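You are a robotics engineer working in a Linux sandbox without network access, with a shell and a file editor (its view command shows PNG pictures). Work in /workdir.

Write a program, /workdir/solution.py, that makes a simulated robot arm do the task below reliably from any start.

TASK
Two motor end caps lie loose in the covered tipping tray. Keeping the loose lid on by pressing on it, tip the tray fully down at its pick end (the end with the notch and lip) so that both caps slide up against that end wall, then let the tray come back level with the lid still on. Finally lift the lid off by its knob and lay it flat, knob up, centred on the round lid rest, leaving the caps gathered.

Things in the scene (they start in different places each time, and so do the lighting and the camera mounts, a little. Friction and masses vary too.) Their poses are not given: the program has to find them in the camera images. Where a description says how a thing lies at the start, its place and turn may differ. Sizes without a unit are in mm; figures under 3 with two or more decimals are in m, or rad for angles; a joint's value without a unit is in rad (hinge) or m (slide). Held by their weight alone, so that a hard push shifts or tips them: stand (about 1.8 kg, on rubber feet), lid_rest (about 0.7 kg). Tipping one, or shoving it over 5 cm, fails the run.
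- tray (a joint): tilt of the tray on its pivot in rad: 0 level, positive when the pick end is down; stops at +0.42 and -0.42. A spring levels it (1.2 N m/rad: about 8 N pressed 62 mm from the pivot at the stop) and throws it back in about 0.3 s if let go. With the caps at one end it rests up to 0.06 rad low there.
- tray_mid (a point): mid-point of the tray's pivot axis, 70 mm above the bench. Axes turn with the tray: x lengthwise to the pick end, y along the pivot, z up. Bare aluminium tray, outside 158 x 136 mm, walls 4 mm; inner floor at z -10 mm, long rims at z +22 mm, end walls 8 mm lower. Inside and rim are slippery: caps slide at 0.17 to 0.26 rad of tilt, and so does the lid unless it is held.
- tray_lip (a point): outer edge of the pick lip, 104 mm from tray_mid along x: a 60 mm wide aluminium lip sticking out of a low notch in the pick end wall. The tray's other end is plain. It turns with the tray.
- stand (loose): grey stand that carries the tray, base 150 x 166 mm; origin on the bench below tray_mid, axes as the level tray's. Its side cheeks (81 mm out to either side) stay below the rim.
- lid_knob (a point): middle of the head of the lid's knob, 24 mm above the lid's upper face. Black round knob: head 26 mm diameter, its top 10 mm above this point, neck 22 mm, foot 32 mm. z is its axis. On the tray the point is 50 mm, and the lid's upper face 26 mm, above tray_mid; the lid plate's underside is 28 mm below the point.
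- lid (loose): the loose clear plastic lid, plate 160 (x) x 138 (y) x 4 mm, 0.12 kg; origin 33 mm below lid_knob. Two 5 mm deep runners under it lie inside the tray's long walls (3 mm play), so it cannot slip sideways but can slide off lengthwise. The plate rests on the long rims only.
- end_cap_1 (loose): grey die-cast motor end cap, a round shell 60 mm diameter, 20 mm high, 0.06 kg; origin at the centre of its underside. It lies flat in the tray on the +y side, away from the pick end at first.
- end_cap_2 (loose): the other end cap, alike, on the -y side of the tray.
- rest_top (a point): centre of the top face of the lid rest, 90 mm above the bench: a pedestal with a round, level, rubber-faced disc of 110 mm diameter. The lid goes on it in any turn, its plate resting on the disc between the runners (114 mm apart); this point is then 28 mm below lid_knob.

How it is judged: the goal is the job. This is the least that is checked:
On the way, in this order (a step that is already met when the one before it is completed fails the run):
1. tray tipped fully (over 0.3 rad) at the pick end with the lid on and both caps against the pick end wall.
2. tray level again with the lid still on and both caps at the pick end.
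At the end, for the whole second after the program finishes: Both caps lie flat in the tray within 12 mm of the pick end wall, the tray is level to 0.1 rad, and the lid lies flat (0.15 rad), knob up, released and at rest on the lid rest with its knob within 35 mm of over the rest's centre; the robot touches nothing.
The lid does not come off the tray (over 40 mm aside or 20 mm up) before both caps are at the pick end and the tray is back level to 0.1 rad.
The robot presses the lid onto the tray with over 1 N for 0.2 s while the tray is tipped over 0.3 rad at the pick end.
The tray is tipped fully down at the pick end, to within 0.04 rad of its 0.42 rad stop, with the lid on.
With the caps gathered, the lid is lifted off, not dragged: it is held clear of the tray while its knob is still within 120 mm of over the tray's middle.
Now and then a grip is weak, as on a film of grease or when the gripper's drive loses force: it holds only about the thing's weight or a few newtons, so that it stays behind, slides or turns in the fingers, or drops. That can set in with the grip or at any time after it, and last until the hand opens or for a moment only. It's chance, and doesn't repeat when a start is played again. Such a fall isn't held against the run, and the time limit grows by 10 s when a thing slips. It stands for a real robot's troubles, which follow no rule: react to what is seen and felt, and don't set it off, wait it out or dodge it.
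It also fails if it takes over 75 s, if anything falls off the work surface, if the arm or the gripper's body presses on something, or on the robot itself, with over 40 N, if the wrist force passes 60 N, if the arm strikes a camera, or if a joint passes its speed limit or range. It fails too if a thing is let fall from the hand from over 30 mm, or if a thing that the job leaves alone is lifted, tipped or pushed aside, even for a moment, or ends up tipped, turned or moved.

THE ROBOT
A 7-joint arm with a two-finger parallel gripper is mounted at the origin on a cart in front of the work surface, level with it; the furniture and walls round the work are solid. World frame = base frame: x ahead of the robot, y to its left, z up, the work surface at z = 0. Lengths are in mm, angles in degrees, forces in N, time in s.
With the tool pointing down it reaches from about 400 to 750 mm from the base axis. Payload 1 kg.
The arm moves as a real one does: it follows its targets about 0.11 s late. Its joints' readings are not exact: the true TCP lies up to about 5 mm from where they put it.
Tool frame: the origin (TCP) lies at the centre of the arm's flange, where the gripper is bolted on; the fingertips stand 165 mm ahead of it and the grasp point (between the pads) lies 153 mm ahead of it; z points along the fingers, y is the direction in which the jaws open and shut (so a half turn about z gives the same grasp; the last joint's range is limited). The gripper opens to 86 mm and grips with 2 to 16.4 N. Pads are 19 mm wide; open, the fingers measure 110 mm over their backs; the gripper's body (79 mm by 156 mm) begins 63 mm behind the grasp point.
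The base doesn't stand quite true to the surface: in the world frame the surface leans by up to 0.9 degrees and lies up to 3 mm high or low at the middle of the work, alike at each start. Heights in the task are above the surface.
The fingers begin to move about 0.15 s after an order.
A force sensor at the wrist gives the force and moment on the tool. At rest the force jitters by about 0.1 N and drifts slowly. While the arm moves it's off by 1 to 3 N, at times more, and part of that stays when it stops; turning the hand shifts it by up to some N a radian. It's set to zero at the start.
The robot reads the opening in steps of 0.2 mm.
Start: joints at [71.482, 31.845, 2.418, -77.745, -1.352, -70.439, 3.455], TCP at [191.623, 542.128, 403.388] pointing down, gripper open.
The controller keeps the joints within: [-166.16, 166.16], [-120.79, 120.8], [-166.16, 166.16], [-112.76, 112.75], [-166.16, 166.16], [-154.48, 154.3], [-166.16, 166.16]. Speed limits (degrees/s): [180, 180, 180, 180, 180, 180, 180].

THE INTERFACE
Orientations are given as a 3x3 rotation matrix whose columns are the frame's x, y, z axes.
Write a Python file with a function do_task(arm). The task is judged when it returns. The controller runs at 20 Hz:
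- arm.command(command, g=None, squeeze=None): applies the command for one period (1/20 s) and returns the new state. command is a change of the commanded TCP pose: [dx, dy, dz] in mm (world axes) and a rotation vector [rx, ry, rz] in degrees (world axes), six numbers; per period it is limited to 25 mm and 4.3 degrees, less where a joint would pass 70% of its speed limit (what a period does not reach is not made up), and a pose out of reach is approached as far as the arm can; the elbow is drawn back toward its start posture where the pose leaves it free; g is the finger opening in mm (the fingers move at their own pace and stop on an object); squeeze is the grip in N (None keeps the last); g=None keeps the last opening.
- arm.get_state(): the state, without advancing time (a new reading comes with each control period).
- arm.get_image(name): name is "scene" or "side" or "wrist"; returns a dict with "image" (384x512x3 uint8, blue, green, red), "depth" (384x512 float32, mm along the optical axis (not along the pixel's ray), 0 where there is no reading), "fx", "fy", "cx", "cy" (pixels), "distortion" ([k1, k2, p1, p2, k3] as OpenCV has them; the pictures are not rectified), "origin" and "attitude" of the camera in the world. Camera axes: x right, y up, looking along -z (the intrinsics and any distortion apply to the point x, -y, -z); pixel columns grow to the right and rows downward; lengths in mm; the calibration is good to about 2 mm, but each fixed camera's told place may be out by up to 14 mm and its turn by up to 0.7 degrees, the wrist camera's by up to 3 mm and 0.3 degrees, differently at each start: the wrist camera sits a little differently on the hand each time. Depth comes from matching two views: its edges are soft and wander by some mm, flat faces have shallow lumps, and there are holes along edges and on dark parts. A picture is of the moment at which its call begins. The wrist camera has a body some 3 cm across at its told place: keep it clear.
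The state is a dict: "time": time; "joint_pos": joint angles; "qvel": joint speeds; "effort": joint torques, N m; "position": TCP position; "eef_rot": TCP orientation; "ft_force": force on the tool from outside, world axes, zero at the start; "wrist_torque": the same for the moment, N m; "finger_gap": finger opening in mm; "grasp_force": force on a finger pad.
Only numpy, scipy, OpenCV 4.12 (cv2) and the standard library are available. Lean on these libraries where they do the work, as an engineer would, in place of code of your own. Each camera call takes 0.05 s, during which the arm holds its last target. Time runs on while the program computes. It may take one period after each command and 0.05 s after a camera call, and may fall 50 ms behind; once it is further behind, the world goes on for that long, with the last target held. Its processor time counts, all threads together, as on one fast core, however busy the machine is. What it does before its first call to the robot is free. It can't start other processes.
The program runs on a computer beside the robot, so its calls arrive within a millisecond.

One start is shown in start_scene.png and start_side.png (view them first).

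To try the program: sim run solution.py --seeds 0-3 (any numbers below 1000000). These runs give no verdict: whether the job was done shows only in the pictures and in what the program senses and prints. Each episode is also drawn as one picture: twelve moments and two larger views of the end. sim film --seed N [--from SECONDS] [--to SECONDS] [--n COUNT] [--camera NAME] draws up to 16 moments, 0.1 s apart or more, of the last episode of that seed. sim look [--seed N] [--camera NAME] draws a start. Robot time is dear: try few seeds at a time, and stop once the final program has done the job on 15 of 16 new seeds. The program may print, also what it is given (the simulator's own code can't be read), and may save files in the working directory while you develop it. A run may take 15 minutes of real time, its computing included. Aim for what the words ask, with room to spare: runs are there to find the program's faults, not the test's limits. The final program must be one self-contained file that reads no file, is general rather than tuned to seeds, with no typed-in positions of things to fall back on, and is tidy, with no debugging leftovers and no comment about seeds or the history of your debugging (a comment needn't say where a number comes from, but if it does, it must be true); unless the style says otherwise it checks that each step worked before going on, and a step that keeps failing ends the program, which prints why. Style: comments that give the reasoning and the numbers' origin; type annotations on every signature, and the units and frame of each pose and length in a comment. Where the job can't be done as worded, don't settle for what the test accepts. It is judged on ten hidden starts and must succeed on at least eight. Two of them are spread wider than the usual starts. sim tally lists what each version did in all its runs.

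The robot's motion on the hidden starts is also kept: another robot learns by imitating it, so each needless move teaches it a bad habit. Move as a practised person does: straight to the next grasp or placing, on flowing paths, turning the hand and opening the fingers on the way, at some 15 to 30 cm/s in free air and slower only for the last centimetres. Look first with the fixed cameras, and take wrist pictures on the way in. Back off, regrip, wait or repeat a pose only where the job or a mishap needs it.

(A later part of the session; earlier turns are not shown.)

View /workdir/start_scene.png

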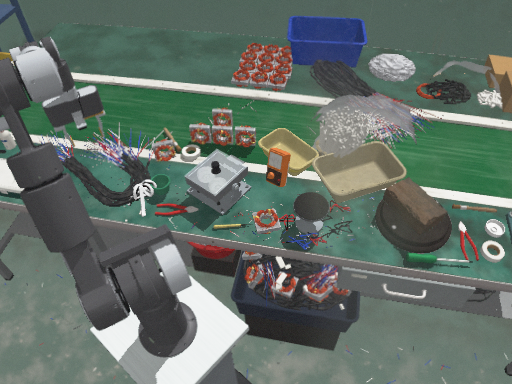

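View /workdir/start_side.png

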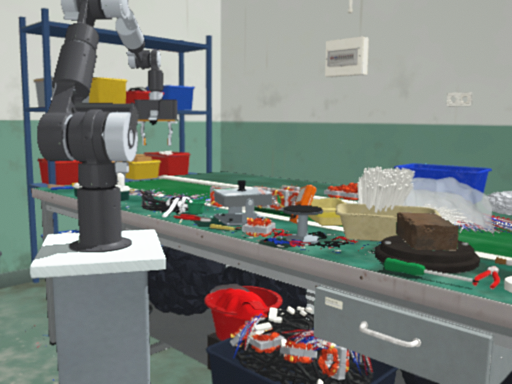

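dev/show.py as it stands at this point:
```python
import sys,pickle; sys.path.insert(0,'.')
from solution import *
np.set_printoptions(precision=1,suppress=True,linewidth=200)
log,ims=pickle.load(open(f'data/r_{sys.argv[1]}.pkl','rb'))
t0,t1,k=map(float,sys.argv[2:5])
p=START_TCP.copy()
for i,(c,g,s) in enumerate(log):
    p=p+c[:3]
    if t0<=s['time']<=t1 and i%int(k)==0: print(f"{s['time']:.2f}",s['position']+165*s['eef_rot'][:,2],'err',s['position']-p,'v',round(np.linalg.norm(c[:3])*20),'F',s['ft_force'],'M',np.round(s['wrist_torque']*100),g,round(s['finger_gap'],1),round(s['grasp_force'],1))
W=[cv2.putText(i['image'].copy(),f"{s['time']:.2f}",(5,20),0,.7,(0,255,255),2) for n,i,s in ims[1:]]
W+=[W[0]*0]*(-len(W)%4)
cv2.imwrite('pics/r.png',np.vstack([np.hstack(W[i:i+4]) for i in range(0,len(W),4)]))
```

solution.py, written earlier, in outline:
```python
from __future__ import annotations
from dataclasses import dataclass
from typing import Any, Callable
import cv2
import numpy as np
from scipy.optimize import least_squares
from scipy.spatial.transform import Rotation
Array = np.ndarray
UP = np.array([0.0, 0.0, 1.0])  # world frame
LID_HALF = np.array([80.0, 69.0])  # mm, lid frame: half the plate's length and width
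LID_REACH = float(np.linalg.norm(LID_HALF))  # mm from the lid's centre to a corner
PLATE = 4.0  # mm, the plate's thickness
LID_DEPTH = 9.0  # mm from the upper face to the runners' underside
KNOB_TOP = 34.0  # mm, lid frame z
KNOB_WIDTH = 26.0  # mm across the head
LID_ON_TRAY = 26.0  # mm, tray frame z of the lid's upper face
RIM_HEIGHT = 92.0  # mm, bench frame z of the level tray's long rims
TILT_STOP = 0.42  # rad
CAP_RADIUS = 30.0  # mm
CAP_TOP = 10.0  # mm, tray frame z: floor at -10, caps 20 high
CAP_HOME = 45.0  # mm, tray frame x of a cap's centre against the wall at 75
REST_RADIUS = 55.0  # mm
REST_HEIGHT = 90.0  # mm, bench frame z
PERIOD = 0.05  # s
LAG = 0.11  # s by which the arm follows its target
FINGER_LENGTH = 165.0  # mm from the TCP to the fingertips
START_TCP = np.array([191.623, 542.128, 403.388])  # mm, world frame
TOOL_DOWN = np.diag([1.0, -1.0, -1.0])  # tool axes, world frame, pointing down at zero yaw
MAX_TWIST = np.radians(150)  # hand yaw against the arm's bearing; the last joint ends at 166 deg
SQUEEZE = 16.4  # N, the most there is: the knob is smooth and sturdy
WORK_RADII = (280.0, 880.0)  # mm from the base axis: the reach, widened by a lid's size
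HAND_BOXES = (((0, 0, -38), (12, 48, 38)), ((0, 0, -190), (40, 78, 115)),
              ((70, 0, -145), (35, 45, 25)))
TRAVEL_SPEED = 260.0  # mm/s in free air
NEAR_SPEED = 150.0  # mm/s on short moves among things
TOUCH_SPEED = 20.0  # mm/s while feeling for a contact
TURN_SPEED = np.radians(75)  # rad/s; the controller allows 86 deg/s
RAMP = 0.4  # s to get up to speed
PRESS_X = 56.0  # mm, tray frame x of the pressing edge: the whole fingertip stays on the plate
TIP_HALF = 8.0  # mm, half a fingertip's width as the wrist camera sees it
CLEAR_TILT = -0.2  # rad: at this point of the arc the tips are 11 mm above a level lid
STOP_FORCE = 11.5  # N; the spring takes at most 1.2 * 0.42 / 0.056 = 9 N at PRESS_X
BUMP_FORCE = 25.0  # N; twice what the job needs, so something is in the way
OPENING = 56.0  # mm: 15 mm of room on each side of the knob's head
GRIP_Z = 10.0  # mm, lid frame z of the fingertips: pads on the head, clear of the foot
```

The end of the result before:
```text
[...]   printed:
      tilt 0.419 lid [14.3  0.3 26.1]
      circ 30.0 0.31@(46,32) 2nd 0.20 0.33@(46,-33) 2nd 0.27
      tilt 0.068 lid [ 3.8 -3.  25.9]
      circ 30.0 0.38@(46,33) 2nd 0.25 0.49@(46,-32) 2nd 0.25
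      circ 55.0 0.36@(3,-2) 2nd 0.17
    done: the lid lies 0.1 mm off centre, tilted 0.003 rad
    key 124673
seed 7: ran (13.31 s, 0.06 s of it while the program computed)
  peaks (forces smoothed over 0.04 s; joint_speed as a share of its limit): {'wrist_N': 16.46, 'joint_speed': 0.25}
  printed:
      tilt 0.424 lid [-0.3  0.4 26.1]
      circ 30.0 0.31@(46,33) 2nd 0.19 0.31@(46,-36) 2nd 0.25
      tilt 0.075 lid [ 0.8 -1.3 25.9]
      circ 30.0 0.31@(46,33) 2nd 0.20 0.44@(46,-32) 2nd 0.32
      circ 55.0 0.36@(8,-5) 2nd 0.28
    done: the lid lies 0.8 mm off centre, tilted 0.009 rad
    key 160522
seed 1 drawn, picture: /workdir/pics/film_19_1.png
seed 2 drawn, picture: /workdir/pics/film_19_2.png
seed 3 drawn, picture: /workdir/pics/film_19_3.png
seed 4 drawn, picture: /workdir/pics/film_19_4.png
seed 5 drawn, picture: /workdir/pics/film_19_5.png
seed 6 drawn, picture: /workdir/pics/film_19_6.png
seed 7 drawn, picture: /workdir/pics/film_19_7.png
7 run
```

```bash
cd /workdir; python3 dev/show.py 124804 2.6 7.5 1 | cut -c1-130 | awk 'NR%2==0'; python3 dev/show.py 124804 10 11.2 1; echo; python3 dev/show.py 124673 3.4 7.2 2
```

View /workdir/pics/r.png

```text
2.67 [407.  322.9 105.6] err [ 2.3 -0.8  3.6] v 41 F [-0.4  0.5  1. ] M [-1. -2. -1.] 0.0 0.5 0.0
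2.77 [404.7 323.9 102.2] err [ 1.9 -0.5  3.8] v 41 F [-0.8  0.6  0.7] M [-0. -1.  0.] 0.0 0.5 0.0
2.87 [402.7 324.5  98.4] err [ 1.6 -0.4  3.9] v 41 F [-0.4  0.8  0.6] M [-2. -1. -0.] 0.0 0.5 0.0
2.97 [401.3 325.   94.9] err [ 1.5 -0.4  4.2] v 41 F [-1.3  0.4  2.7] M [-5.  3. -1.] 0.0 0.5 0.9
3.07 [400.  325.5  91.4] err [ 1.3 -0.3  4.6] v 41 F [-1.3  0.3  4.2] M [-8.  9. -0.] 0.0 0.5 1.7
3.17 [398.9 325.9  87.5] err [ 1.1 -0.2  4.7] v 41 F [-1.4  0.3  5.4] M [-9. 15.  0.] 0.0 0.5 2.4
3.27 [397.9 326.3  83.5] err [ 0.8 -0.   4.8] v 40 F [-1.6  0.2  6.2] M [-10.  20.  -0.] 0.0 0.5 3.0
3.37 [397.3 326.5  79.8] err [0.4 0.1 3.8] v 22 F [-2.5  0.3  7.2] M [-10.  24.  -0.] 0.0 0.5 3.5
3.47 [396.9 326.6  77. ] err [0.2 0.2 2.6] v 13 F [-2.1  0.3  7.8] M [-10.  26.  -1.] 0.0 0.5 3.6
3.57 [396.7 326.7  75.4] err [0.1 0.3 2.2] v 12 F [-2.   0.5  7.1] M [-9. 28. -1.] 0.0 0.5 3.5
3.67 [396.5 326.8  74.1] err [0.  0.3 2.1] v 12 F [-2.7  0.7  7.1] M [-4. 27.  0.] 0.0 0.5 3.4
3.77 [396.5 326.8  73. ] err [-0.   0.4  2.1] v 12 F [-2.4  0.9  7. ] M [-6. 31. -0.] 0.0 0.5 3.5
3.87 [396.5 326.9  71.8] err [-0.1  0.4  2.2] v 12 F [-2.6  0.7  7.3] M [-7. 33. -0.] 0.0 0.5 3.7
3.97 [396.5 326.9  71.5] err [-0.1  0.5  3. ] v 12 F [-3.7  0.4 12.4] M [-15.  53.  -1.] 0.0 0.5 6.1
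4.07 [396.6 326.9  71.3] err [0.  0.5 2.9] v 0 F [-4.7  0.3 16.3] M [-21.  71.  -2.] 0.0 0.5 8.0
4.17 [396.6 326.9  71.2] err [0.1 0.6 2.8] v 0 F [-5.5  0.1 18.7] M [-24.  80.  -3.] 0.0 0.5 9.3
4.32 [396.6 326.9  71.2] err [0.2 0.7 2.2] v 9 F [-5.9 -0.1 21.1] M [-27.  88.  -3.] 0.0 0.5 10.4
4.42 [396.6 326.9  71.1] err [ 0.2  0.8 -0.5] v 34 F [-6.5 -0.2 22.5] M [-28.  98.  -4.] 0.0 0.5 11.2
4.52 [396.6 326.9  71.3] err [-0.   0.9 -4.5] v 42 F [-4.4  0.5 15.6] M [-12.  64.  -2.] 0.0 0.5 7.7
4.62 [396.4 326.8  72.2] err [-0.5  1.  -7.9] v 42 F [-1.4  1.7  6.2] M [18. 10.  0.] 0.0 0.5 3.0
4.72 [395.8 326.1  75.4] err [-1.6  0.7 -8.8] v 42 F [-1.   2.1  5.2] M [28.  7.  1.] 0.0 0.5 2.4
4.82 [394.9 324.7  78.5] err [-2.9  0.  -9.9] v 42 F [-1.   2.1  4.1] M [28.  9.  2.] 0.0 0.5 1.9
4.92 [395.6 324.1  83.1] err [-3.3 -0.1 -9.2] v 42 F [-1.9  1.8  2.1] M [24. 19.  0.] 0.0 0.5 1.1
5.02 [398.  323.2  88.7] err [-2.9 -0.5 -7.6] v 42 F [-0.9  0.3  1.3] M [2. 4. 0.] 0.0 0.5 0.1
5.12 [401.3 322.2  94.1] err [-1.8 -1.1 -5.9] v 42 F [-0.2  0.4  0.9] M [-4. -4.  0.] 0.0 0.5 0.0
5.22 [403.2 322.8  98.9] err [-2.1 -0.1 -4.8] v 42 F [-0.3  1.1  0.6] M [ 0. -1.  1.] 0.0 0.5 0.0
5.32 [405.4 322.5 103.1] err [-1.9  0.1 -3.7] v 34 F [-0.7  0.6  1. ] M [-1. -2. -0.] 0.0 0.5 0.0
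5.42 [407.7 322.1 106.4] err [-0.7 -0.2 -1.5] v 9 F [-0.3  0.2  0.6] M [-1. -3.  0.] 56.0 0.5 0.0
5.57 [408.4 322.  107.9] err [-0.  -0.2 -0.2] v 0 F [-0.2  0.4  0.9] M [-2. -1.  0.] 56.0 4.3 0.0
5.67 [408.3 322.4 107.9] err [-0.   0.1 -0.1] v 0 F [-0.8  0.3  0.6] M [-2. -1.  0.] 56.0 20.2 0.0
5.77 [408.6 322.6 108.1] err [-0.7  0.6  0.1] v 17 F [-0.8  0.4  0.7] M [-1. -1. -0.] 56.0 38.1 0.0
5.87 [409.5 321.9 108.1] err [-5.2  2.4  0.3] v 72 F [-0.8  0.6  0.5] M [ 1.  1. -0.] 56.0 52.9 0.0
5.97 [415.4 319.1 109.6] err [-10.1   4.    2.2] v 113 F [-2.1  0.4  0. ] M [ 0.  3. -1.] 56.0 55.7 0.0
6.07 [428.4 315.9 111.5] err [-10.4   5.2   4.4] v 115 F [0.5 0.2 2. ] M [ 2. -3.  1.] 56.0 55.9 0.0
6.17 [439.6 310.6 109. ] err [-10.2   5.2   2.4] v 98 F [-0.6  0.1  0.5] M [-1.  1. -1.] 56.0 56.1 0.0
6.27 [450.7 305.9 107.3] err [-6.1  3.6  0.8] v 43 F [-0.4  0.5  0.9] M [-1. -2. -0.] 56.0 56.1 0.0
6.37 [456.9 302.6 106.5] err [-1.6  1.2 -0. ] v 2 F [-0.5  0.3 -0.1] M [-1. -1. -1.] 0.0 56.1 0.0
6.47 [458.5 301.4 106.5] err [-0.3  0.3 -0.1] v 0 F [-0.5  0.6  0.4] M [-0.  1. -0.] 0.0 56.1 0.0
6.57 [459.1 301.  106.6] err [0.1 0.  0. ] v 0 F [-0.3  1.   0.5] M [1. 1. 2.] 0.0 44.8 0.0
6.67 [459.7 299.7 106.7] err [ 0.6 -0.9  0.1] v 0 F [-0.9  0.3  1.1] M [-4.  9.  1.] 0.0 27.3 0.2
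6.77 [460.3 299.5 106.7] err [ 1.  -1.2  0.1] v 0 F [-0.7  0.5  0.8] M [1. 8. 0.] 0.0 25.3 16.4
6.87 [460.4 299.6 106.7] err [ 1.2 -1.  -1.5] v 28 F [-0.8  0.1  2.3] M [-15.  11.  -0.] 0.0 25.3 16.4
6.97 [460.2 299.9 106.7] err [  1.1  -0.7 -11.1] v 122 F [ 0.4  0.9 -0.3] M [ 2. -6.  1.] 0.0 25.3 16.4
7.07 [455.2 298.7 113.2] err [ -1.9  -1.  -22.3] v 190 F [-1.3 -0.7 -2.1] M [-4. 14.  3.] 0.0 25.3 16.4
7.17 [458.  300.  132.9] err [ -0.4  -0.4 -21.9] v 190 F [-0.5  1.7 -0.9] M [ 4. -1.  0.] 0.0 25.3 16.4
7.27 [458.4 300.1 152.1] err [ -0.2  -0.5 -17.1] v 122 F [-0.6 -0.6 -0.5] M [-1.  5. -1.] 0.0 25.3 16.4
7.42 [459.3 300.8 168.9] err [-0.1  1.  -5.3] v 36 F [-0.4  0.5 -0.1] M [ 3. -0. -1.] 0.0 25.3 16.4
10.02 [ 545.5 -139.5  120.8] err [-0.2 -0.1  2.2] v 19 F [-0.4  0.8 -1.1] M [-3. -1. -0.] 0.0 25.3 16.4
10.07 [ 545.8 -139.5  119.4] err [-0.  -0.2  1.8] v 19 F [-0.1  0.6 -0.6] M [-2. -0. -0.] 0.0 25.3 16.4
10.12 [ 546.3 -139.3  118.6] err [ 0.2 -0.2  2. ] v 19 F [-0.3  0.5 -0.1] M [-2. -1. -0.] 0.0 25.3 16.4
10.17 [ 546.6 -139.   117.9] err [ 0.3 -0.   2.2] v 19 F [-0.2  0.7  0.3] M [-2. -1.  0.] 0.0 25.3 16.4
10.22 [ 546.7 -138.7  117. ] err [0.3 0.2 2.3] v 19 F [ 0.1  0.2 -0.2] M [-1. -1. -1.] 0.0 25.3 16.4
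10.27 [ 546.7 -138.3  115.9] err [0.2 0.3 2.2] v 19 F [-0.1  0.3 -0.2] M [-2. -1. -0.] 0.0 25.3 16.4
10.32 [ 546.6 -138.3  114.9] err [0.2 0.4 2.1] v 19 F [-0.1  0.4 -0.4] M [-1.  0. -0.] 0.0 25.3 16.4
10.37 [ 546.5 -138.4  113.9] err [0.1 0.3 2.1] v 19 F [-0.3  0.5 -0.2] M [-2. -1. -1.] 0.0 25.3 16.4
10.42 [ 546.4 -138.6  112.9] err [0.1 0.2 2. ] v 19 F [-0.4  0.6 -0.4] M [-2. -0. -0.] 0.0 25.3 16.4
10.47 [ 546.4 -138.8  111.9] err [0.1 0.1 2. ] v 19 F [-0.2  0.7 -0.2] M [-2. -1. -0.] 0.0 25.3 16.4
10.52 [ 546.4 -138.9  111. ] err [0.1 0.  2. ] v 19 F [0.2 0.7 1.4] M [-1.  2.  0.] 0.0 25.3 16.4
10.57 [ 546.5 -138.9  110.8] err [0.2 0.  2.8] v 19 F [-0.9  1.8  4.1] M [ 6. 23. -2.] 0.0 25.3 16.4
10.62 [ 546.5 -138.9  110.7] err [0.2 0.1 0.5] v 44 F [-1.6  2.4  7.3] M [15. 36. -3.] 56.0 25.3 16.4
10.67 [ 546.5 -138.9  110.7] err [0.3 0.1 0.5] v 0 F [-2.   2.6  8.4] M [20. 42. -3.] 56.0 25.3 16.4
10.72 [ 546.5 -138.9  110.7] err [0.4 0.1 0.5] v 0 F [-2.5  2.7  9.3] M [24. 49. -3.] 56.0 25.3 16.4
10.77 [ 547.3 -139.2  109.6] err [ 0.9 -0.1 -0.6] v 0 F [-0.5  0.8  1. ] M [-3. -3. -1.] 56.0 29.2 0.0
10.82 [ 545.8 -138.8  108.1] err [ 0.   0.  -2.1] v 0 F [-1.3  1.5 -0.1] M [ 0.  3. -0.] 56.0 36.5 0.0
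10.87 [ 545.4 -138.9  108.4] err [-0.3 -0.  -1.9] v 3 F [-1.2  1.1  0.9] M [-0.  4.  0.] 56.0 45.0 0.0
10.92 [ 546.5 -139.2  108.7] err [ 0.4 -0.2 -2.7] v 22 F [0.6 0.8 1.1] M [-3. -6.  0.] 56.0 52.1 0.0
10.97 [ 545.5 -138.9  107.9] err [-0.  -0.  -6.3] v 56 F [-0.7  1.1  0.8] M [ 0.  2. -0.] 56.0 54.7 0.0
11.02 [ 545.  -138.7  108. ] err [ -0.2   0.  -11. ] v 94 F [-0.1  0.8 -0.1] M [-2. -3.  0.] 56.0 55.5 0.0
11.07 [ 543.7 -138.4  110.3] err [ -1.    0.2 -15. ] v 128 F [-0.7  0.9  0.2] M [-2. -3. -0.] 56.0 55.9 0.0
11.12 [ 541.7 -138.   114.7] err [ -2.3   0.5 -17.9] v 147 F [-0.8  0.8 -0.3] M [ 1.  3. -0.] 56.0 55.9 0.0
11.17 [ 541.6 -138.1  121.4] err [ -2.5   0.4 -18.8] v 150 F [-1.   0.6 -0. ] M [-2.  1. -1.] 56.0 56.1 0.0

3.49 [496.3 199.5  99.3] err [-2.1  3.2  3.6] v 41 F [-0.4  0.2  0.7] M [0. 1. 1.] 0.0 0.5 0.0
3.59 [497.5 198.2  95.5] err [-1.8  2.9  3.7] v 41 F [-1.3  0.5  1.8] M [10.  8.  0.] 0.0 0.5 0.6
3.69 [499.  196.9  92.2] err [-1.2  2.4  4.3] v 41 F [-1.7  0.4  3. ] M [ 8. 16.  1.] 0.0 0.5 1.2
3.79 [500.8 195.5  88.6] err [-0.3  1.6  4.8] v 41 F [-1.2  0.3  4.2] M [ 5. 15.  0.] 0.0 0.5 1.7
3.89 [502.2 194.3  84.9] err [0.5 0.8 5.1] v 40 F [-0.7  0.5  5.1] M [ 6. 10.  1.] 0.0 0.5 2.3
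3.99 [502.9 193.7  81. ] err [0.9 0.4 4. ] v 22 F [-0.7  0.4  6. ] M [2. 5. 1.] 0.0 0.5 2.7
4.09 [503.7 192.7  78.3] err [ 1.5 -0.5  2.9] v 13 F [-0.  -0.4  6.2] M [-0. -4.  1.] 0.0 0.5 2.8
4.19 [504.2 192.1  76.8] err [ 1.9 -1.1  2.5] v 12 F [0.4 0.  6.2] M [-0. -7. -0.] 0.0 0.5 2.7
4.29 [504.6 191.4  75.6] err [ 2.3 -1.7  2.5] v 12 F [ 0.3 -0.2  6.1] M [ -4. -12.  -0.] 0.0 0.5 2.6
4.39 [505.  190.7  74.4] err [ 2.6 -2.4  2.5] v 12 F [ 0.2 -0.   5.8] M [ -3. -10.  -1.] 0.0 0.5 2.7
4.49 [505.3 190.1  73.3] err [ 2.9 -3.   2.6] v 12 F [ 0.6 -0.7  5.7] M [ -5. -11.  -0.] 0.0 0.5 2.7
4.59 [505.6 189.6  72.2] err [ 3.2 -3.5  2.7] v 12 F [ 0.4 -0.9  6.6] M [ -8. -14.  -1.] 0.0 0.5 2.9
4.69 [505.6 189.6  71.1] err [ 3.3 -3.6  2.8] v 12 F [ 0.2 -0.8  6.9] M [ -9. -12.  -1.] 0.0 0.5 3.0
4.79 [505.7 189.6  70. ] err [ 3.3 -3.6  2.9] v 12 F [ 0.3 -1.   7.1] M [-12. -12.  -1.] 0.0 0.5 3.1
4.89 [506.1 189.1  69.2] err [ 3.7 -4.1  3.3] v 12 F [ 0.5 -1.   8.3] M [-18. -14.   0.] 0.0 0.5 3.9
4.99 [506.8 188.6  68.8] err [ 4.3 -4.6  4. ] v 12 F [ 0.4 -1.8 10.5] M [-28. -14.  -1.] 0.0 0.5 5.0
5.09 [507.6 188.2  68.3] err [ 4.8 -5.   4.7] v 12 F [ 0.4 -2.2 12.5] M [-36. -16.   1.] 0.0 0.5 6.0
5.19 [508.2 187.8  67.9] err [ 5.2 -5.3  4.3] v 0 F [ 0.7 -2.4 13.9] M [-40. -20.   0.] 0.0 0.5 6.7
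5.29 [508.3 187.8  67.9] err [ 5.2 -5.4  4.2] v 0 F [ 0.8 -2.3 14.4] M [-40. -22.   1.] 0.0 0.5 6.9
5.44 [508.3 187.8  67.9] err [ 5.1 -5.4  3.8] v 9 F [ 0.9 -2.2 14.5] M [-37. -26.   0.] 0.0 0.5 6.9
5.54 [508.2 187.8  67.9] err [ 4.8 -5.2  1.1] v 33 F [ 1.1 -2.2 14.1] M [-35. -30.   0.] 0.0 0.5 6.7
5.64 [508.2 187.7  68. ] err [ 4.6 -5.1 -3. ] v 42 F [ 3.  -1.3 12.3] M [-22. -67.  -1.] 0.0 0.5 6.1
5.74 [507.1 187.3  68.4] err [ 4.2 -5.4 -6.8] v 42 F [ 4.  -1.2  6.9] M [-28. -88.  -1.] 0.0 0.5 3.6
5.84 [505.1 186.4  70.9] err [ 3.3 -6.1 -8.4] v 42 F [ 3.7 -1.9  5. ] M [-34. -82.  -2.] 0.0 0.5 2.9
5.94 [504.3 187.1  74.9] err [ 3.1 -6.  -8.6] v 42 F [ 3.9 -0.8  4.5] M [-19. -82.  -2.] 0.0 0.5 2.4
6.04 [501.6 189.7  79.9] err [ 1.7 -4.3 -7.6] v 42 F [ 3.1 -0.5  3.5] M [-14. -63.   1.] 0.0 0.5 1.8
6.14 [498.9 192.4  84.8] err [ 0.3 -2.5 -6.8] v 42 F [ 1.9 -0.1  2.7] M [ -9. -42.  -1.] 0.0 0.5 1.1
6.24 [496.3 194.8  89.1] err [-0.8 -1.2 -6.5] v 42 F [0.3 0.5 2. ] M [ -3. -12.   1.] 0.0 0.5 0.3
6.34 [494.5 196.4  93.2] err [-1.3 -0.8 -6.2] v 42 F [-0.9  0.6  0.5] M [1. 3. 1.] 0.0 0.5 0.0
6.44 [495.2 197.7  98.2] err [-0.  -1.  -4.9] v 42 F [-0.8  0.   0.8] M [-2.  2. -1.] 0.0 0.5 0.0
6.54 [494.6 199.  102.5] err [ 0.6 -1.3 -4.1] v 41 F [-1.1 -0.2  0.4] M [-1.  4. -1.] 0.0 0.5 0.0
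6.64 [493.6 200.6 106.3] err [ 0.5 -0.8 -2.6] v 21 F [-1.  -0.2  0.2] M [0. 4. 0.] 0.0 0.5 0.0
6.74 [493.1 201.8 108.8] err [-0.   0.1 -0.5] v 1 F [-0.2  0.4  0.7] M [ 1.  2. -0.] 56.0 0.5 0.0
6.89 [492.9 201.6 109.2] err [-0.2 -0.  -0.1] v 0 F [-0.4  0.   0.5] M [1. 2. 1.] 56.0 11.8 0.0
6.99 [493.1 201.5 109.4] err [ 0.  -0.2  0.1] v 2 F [-0.4  0.2  0.6] M [1. 1. 1.] 56.0 29.1 0.0
7.09 [492.9 201.8 109.4] err [ 2.1 -1.9  0.2] v 42 F [-0.6  0.1  0.6] M [-1.  2.  0.] 56.0 47.2 0.0
7.19 [491.3 204.1 109.7] err [ 7.4 -5.8  0.7] v 98 F [-0.3 -0.6  0.3] M [-3.  1. -0.] 56.0 54.8 0.0
```

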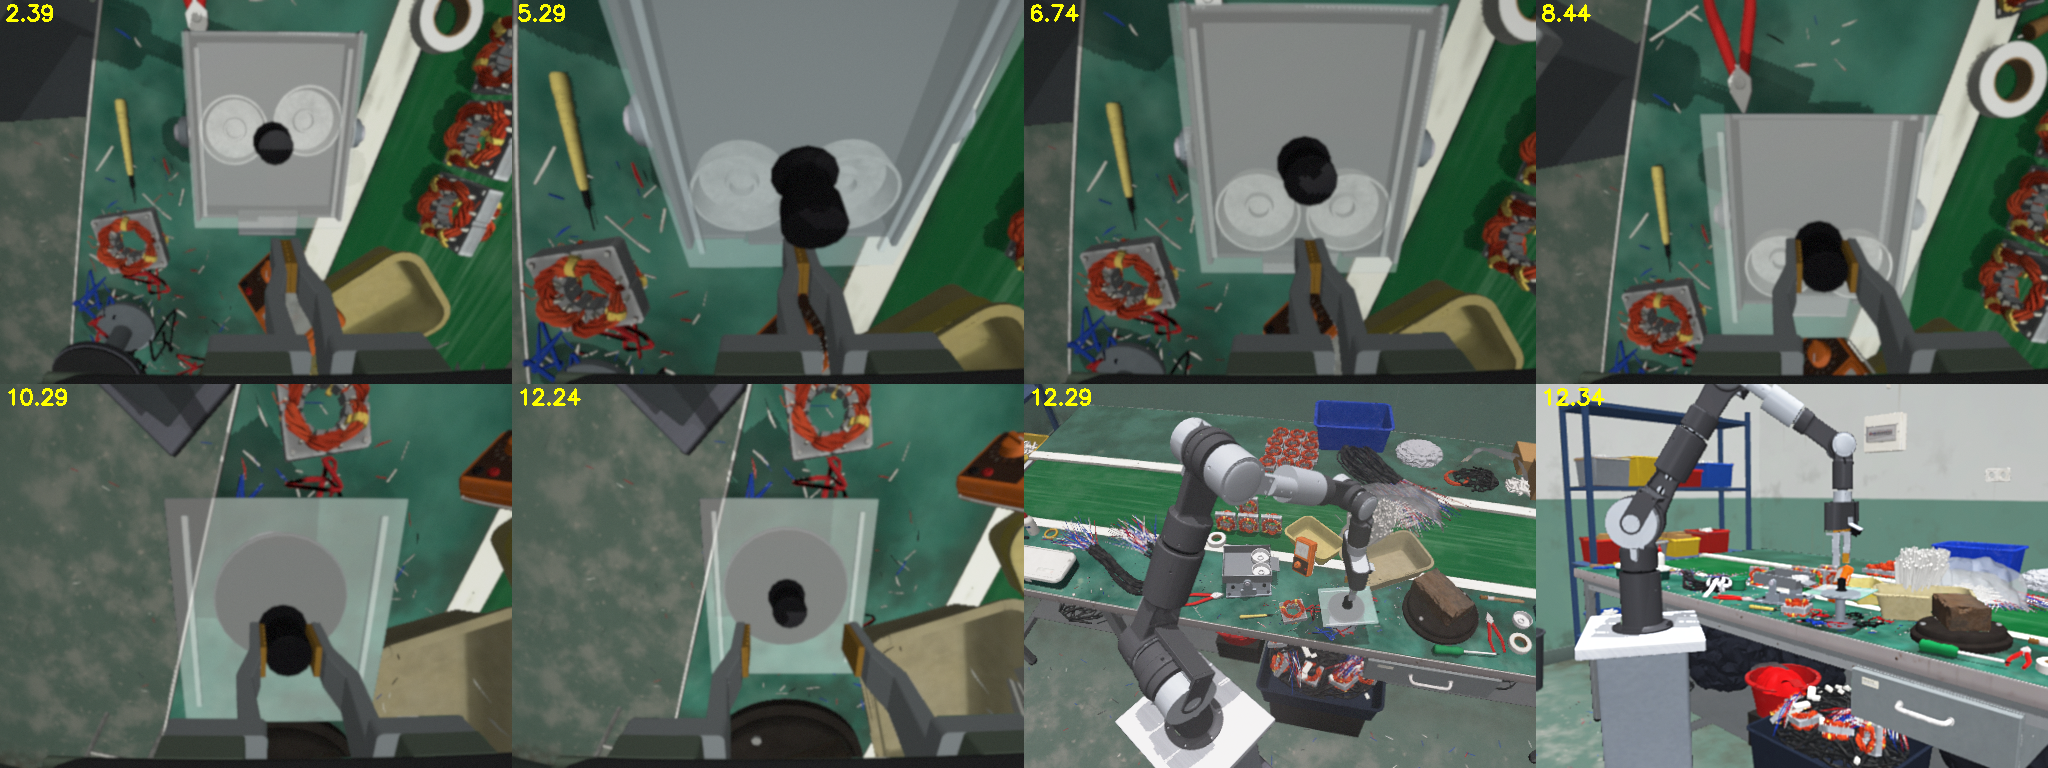

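```bash
cd /workdir; cat > dev/replay.py <<'E'
import sys,pickle,glob,io,contextlib; sys.path.insert(0,'.')
import solution as S
from solution import *
class A:
    def __init__(s,log,ims): s.log=list(log);s.ims=list(ims);s.st=ims[0][2]
    def get_state(s):return s.st
    def get_image(s,n):
        n,i,st=s.ims.pop(0);s.st=st
        while s.log and s.log[0][2]['time']<=st['time']: s.log.pop(0)
        return i
    def command(s,c,g=None,squeeze=None):
        if s.log and s.log[0][2]['time']<=s.ims[0][2]['time']: s.st=s.log.pop(0)[2]
        return s.st
if __name__=='__main__':
    cases=[]
    for f in sorted(glob.glob('data/r_*')):
        log,ims=pickle.load(open(f,'rb'))
        cs=S.circle_scores;lt=S.locate_tray
        def a(view,plane,lid,r,h): cases.append((f,'home' if r<40 else 'disc',view,plane,lid,r,h));return cs(view,plane,lid,r,h)
        def b(view,lid,bench):
            t=lt(view,lid,bench);cases.append((f,'start',view,Frame.from_zx(t.origin,lid.z,t.x).raised(10),lid,30.,90));return t
        S.circle_scores=a;S.locate_tray=b
        S.do_task(A(log,ims));S.circle_scores=cs;S.locate_tray=lt
    pickle.dump(cases,open('data/cases.pkl','wb'))
E
python3 dev/replay.py
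cat > dev/t3.py <<'E'
import sys,pickle; sys.path.insert(0,'.')
from solution import *
np.set_printoptions(precision=2,suppress=True,linewidth=250)
C=pickle.load(open('data/cases.pkl','rb'))
def cs(view,plane,lid,radius,half,blur,eps,sig,uns):
    picture = cv2.GaussianBlur(view.plan(view.grey, plane, half), (0, 0), blur)
    in_front = cv2.dilate((view.points(lid)[..., 2] > 3).astype(np.uint8), square(7))
    gx,gy = [cv2.Sobel(picture, -1, 1, 0, scale=1 / 8), cv2.Sobel(picture, -1, 0, 1, scale=1 / 8)]
    vis=view.plan(1 - in_front, plane, half)
    x, y = plan_grid(int(radius) + 4);r=np.hypot(x,y)+1e-6
    ring = np.exp(-0.5 * ((r - radius)/sig) ** 2);ring/=ring.sum()
    F=lambda a,k:cv2.filter2D(a,-1,k,borderType=cv2.BORDER_CONSTANT)
    if uns:
        w=vis/(gx*gx+gy*gy+eps**2);s=F(w*(gx*gx-gy*gy),ring*(x*x-y*y)/r**2)+F(w*2*gx*gy,ring*2*x*y/r**2)
    else:
        w=vis/(np.hypot(gx,gy)+eps);s=-(F(w*gx,ring*x/r)+F(w*gy,ring*y/r))*(1 if radius<40 else -1)
    return s/np.maximum(F(vis,ring),.5)
for P in [(.8,1,1,0),(.8,.4,1,0),(1.5,.5,1,0),(.6,.5,.7,1),(.8,1,1,1),(.8,.5,1,1),(1,.3,1,1)]:
    R={'home':[],'start':[],'disc':[]}
    for f,k,view,plane,lid,r,h in C:
        s=cs(view,plane,lid,r,h,*P);x,y=plan_grid(h)
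        if k=='disc':
            m=np.hypot(x,y)<20;b=s[m].argmax();far=np.hypot(x[m]-x[m][b],y[m]-y[m][b])>4
            R[k].append((s[m][b],s[m][far].max(),x[m][b],y[m][b]))
        else:
            for sd in(32,-32):
                m=(abs(y-sd)<8)&(abs(x)<53);R[k].append((s[m&(x>=38)].max(),s[m&(x<36)].max()))
    h,st,d=(np.array(R[k]) for k in('home','start','disc'))
    print(P,'home min %.2f worst ratio %.2f | start home max %.2f else min %.2f | disc min %.2f ratio %.2f'%(h[:,0].min(),(h[:,1]/h[:,0]).max(),st[:,0].max(),st[:,1].min(),d[:,0].min(),(d[:,1]/d[:,0]).max()),d[:,2:].ravel())
T=[cv2.normalize(v.plan(v.grey,p,80).clip(80,200),None,0,255,cv2.NORM_MINMAX) for f,k,v,p,l,r,h in C if k!='start']
cv2.imwrite('pics/t.png',cv2.resize(np.hstack([np.vstack(T[i:i+3]) for i in range(0,len(T),3)]),None,fx=1.5,fy=1.5))
E
python3 dev/t3.py
```

View /workdir/pics/t.png

```text
done: the lid lies 0.1 mm off centre, tilted 0.003 rad
done: the lid lies 0.6 mm off centre, tilted 0.007 rad
done: the lid lies 0.2 mm off centre, tilted 0.006 rad
done: the lid lies 0.4 mm off centre, tilted 0.002 rad
done: the lid lies 1.1 mm off centre, tilted 0.005 rad
done: the lid lies 1.6 mm off centre, tilted 0.008 rad
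done: the lid lies 0.6 mm off centre, tilted 0.005 rad
done: the lid lies 0.8 mm off centre, tilted 0.009 rad
(0.8, 1, 1, 0) home min 0.48 worst ratio 0.78 | start home max 0.31 else min 0.60 | disc min 0.42 ratio 0.84 [ 3. -2.  3.  0.  2. -2.  0. -4.  2. -2.  4. -5.  4. -3.  8. -5.]
(0.8, 0.4, 1, 0) home min 0.59 worst ratio 0.82 | start home max 0.38 else min 0.65 | disc min 0.48 ratio 0.92 [ 3. -2.  3. -1.  2. -2. -1. -4.  1. -3.  3. -5.  4. -3.  8. -5.]
(1.5, 0.5, 1, 0) home min 0.59 worst ratio 0.84 | start home max 0.37 else min 0.66 | disc min 0.50 ratio 0.98 [ 3. -1.  3. -1.  2. -2. -1. -4.  1. -3.  2. -5.  4. -3.  9. -5.]
(0.6, 0.5, 0.7, 1) home min 0.70 worst ratio 0.69 | start home max 0.41 else min 0.87 | disc min 0.65 ratio 0.91 [ 3. -2.  3.  0.  2. -2.  2. -3.  2. -2.  6. -4.  4. -2.  8. -5.]
(0.8, 1, 1, 1) home min 0.64 worst ratio 0.65 | start home max 0.36 else min 0.82 | disc min 0.61 ratio 0.91 [ 4. -2.  2.  0.  2. -2.  1. -4.  2. -2.  5. -4.  5. -3.  8. -5.]
(0.8, 0.5, 1, 1) home min 0.67 worst ratio 0.71 | start home max 0.41 else min 0.85 | disc min 0.68 ratio 0.93 [ 3. -2.  2.  0.  2. -2.  2. -3.  2. -2.  6. -4.  4. -3.  8. -5.]
(1, 0.3, 1, 1) home min 0.69 worst ratio 0.73 | start home max 0.42 else min 0.85 | disc min 0.74 ratio 0.90 [ 3. -2.  2. -1.  2. -2.  2. -3.  1. -4.  6. -4.  4. -3.  8. -5.]
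[ WARN:0@9.952] global loadsave.cpp:1063 imwrite_ Unsupported depth image for selected encoder is fallbacked to CV_8U.
```

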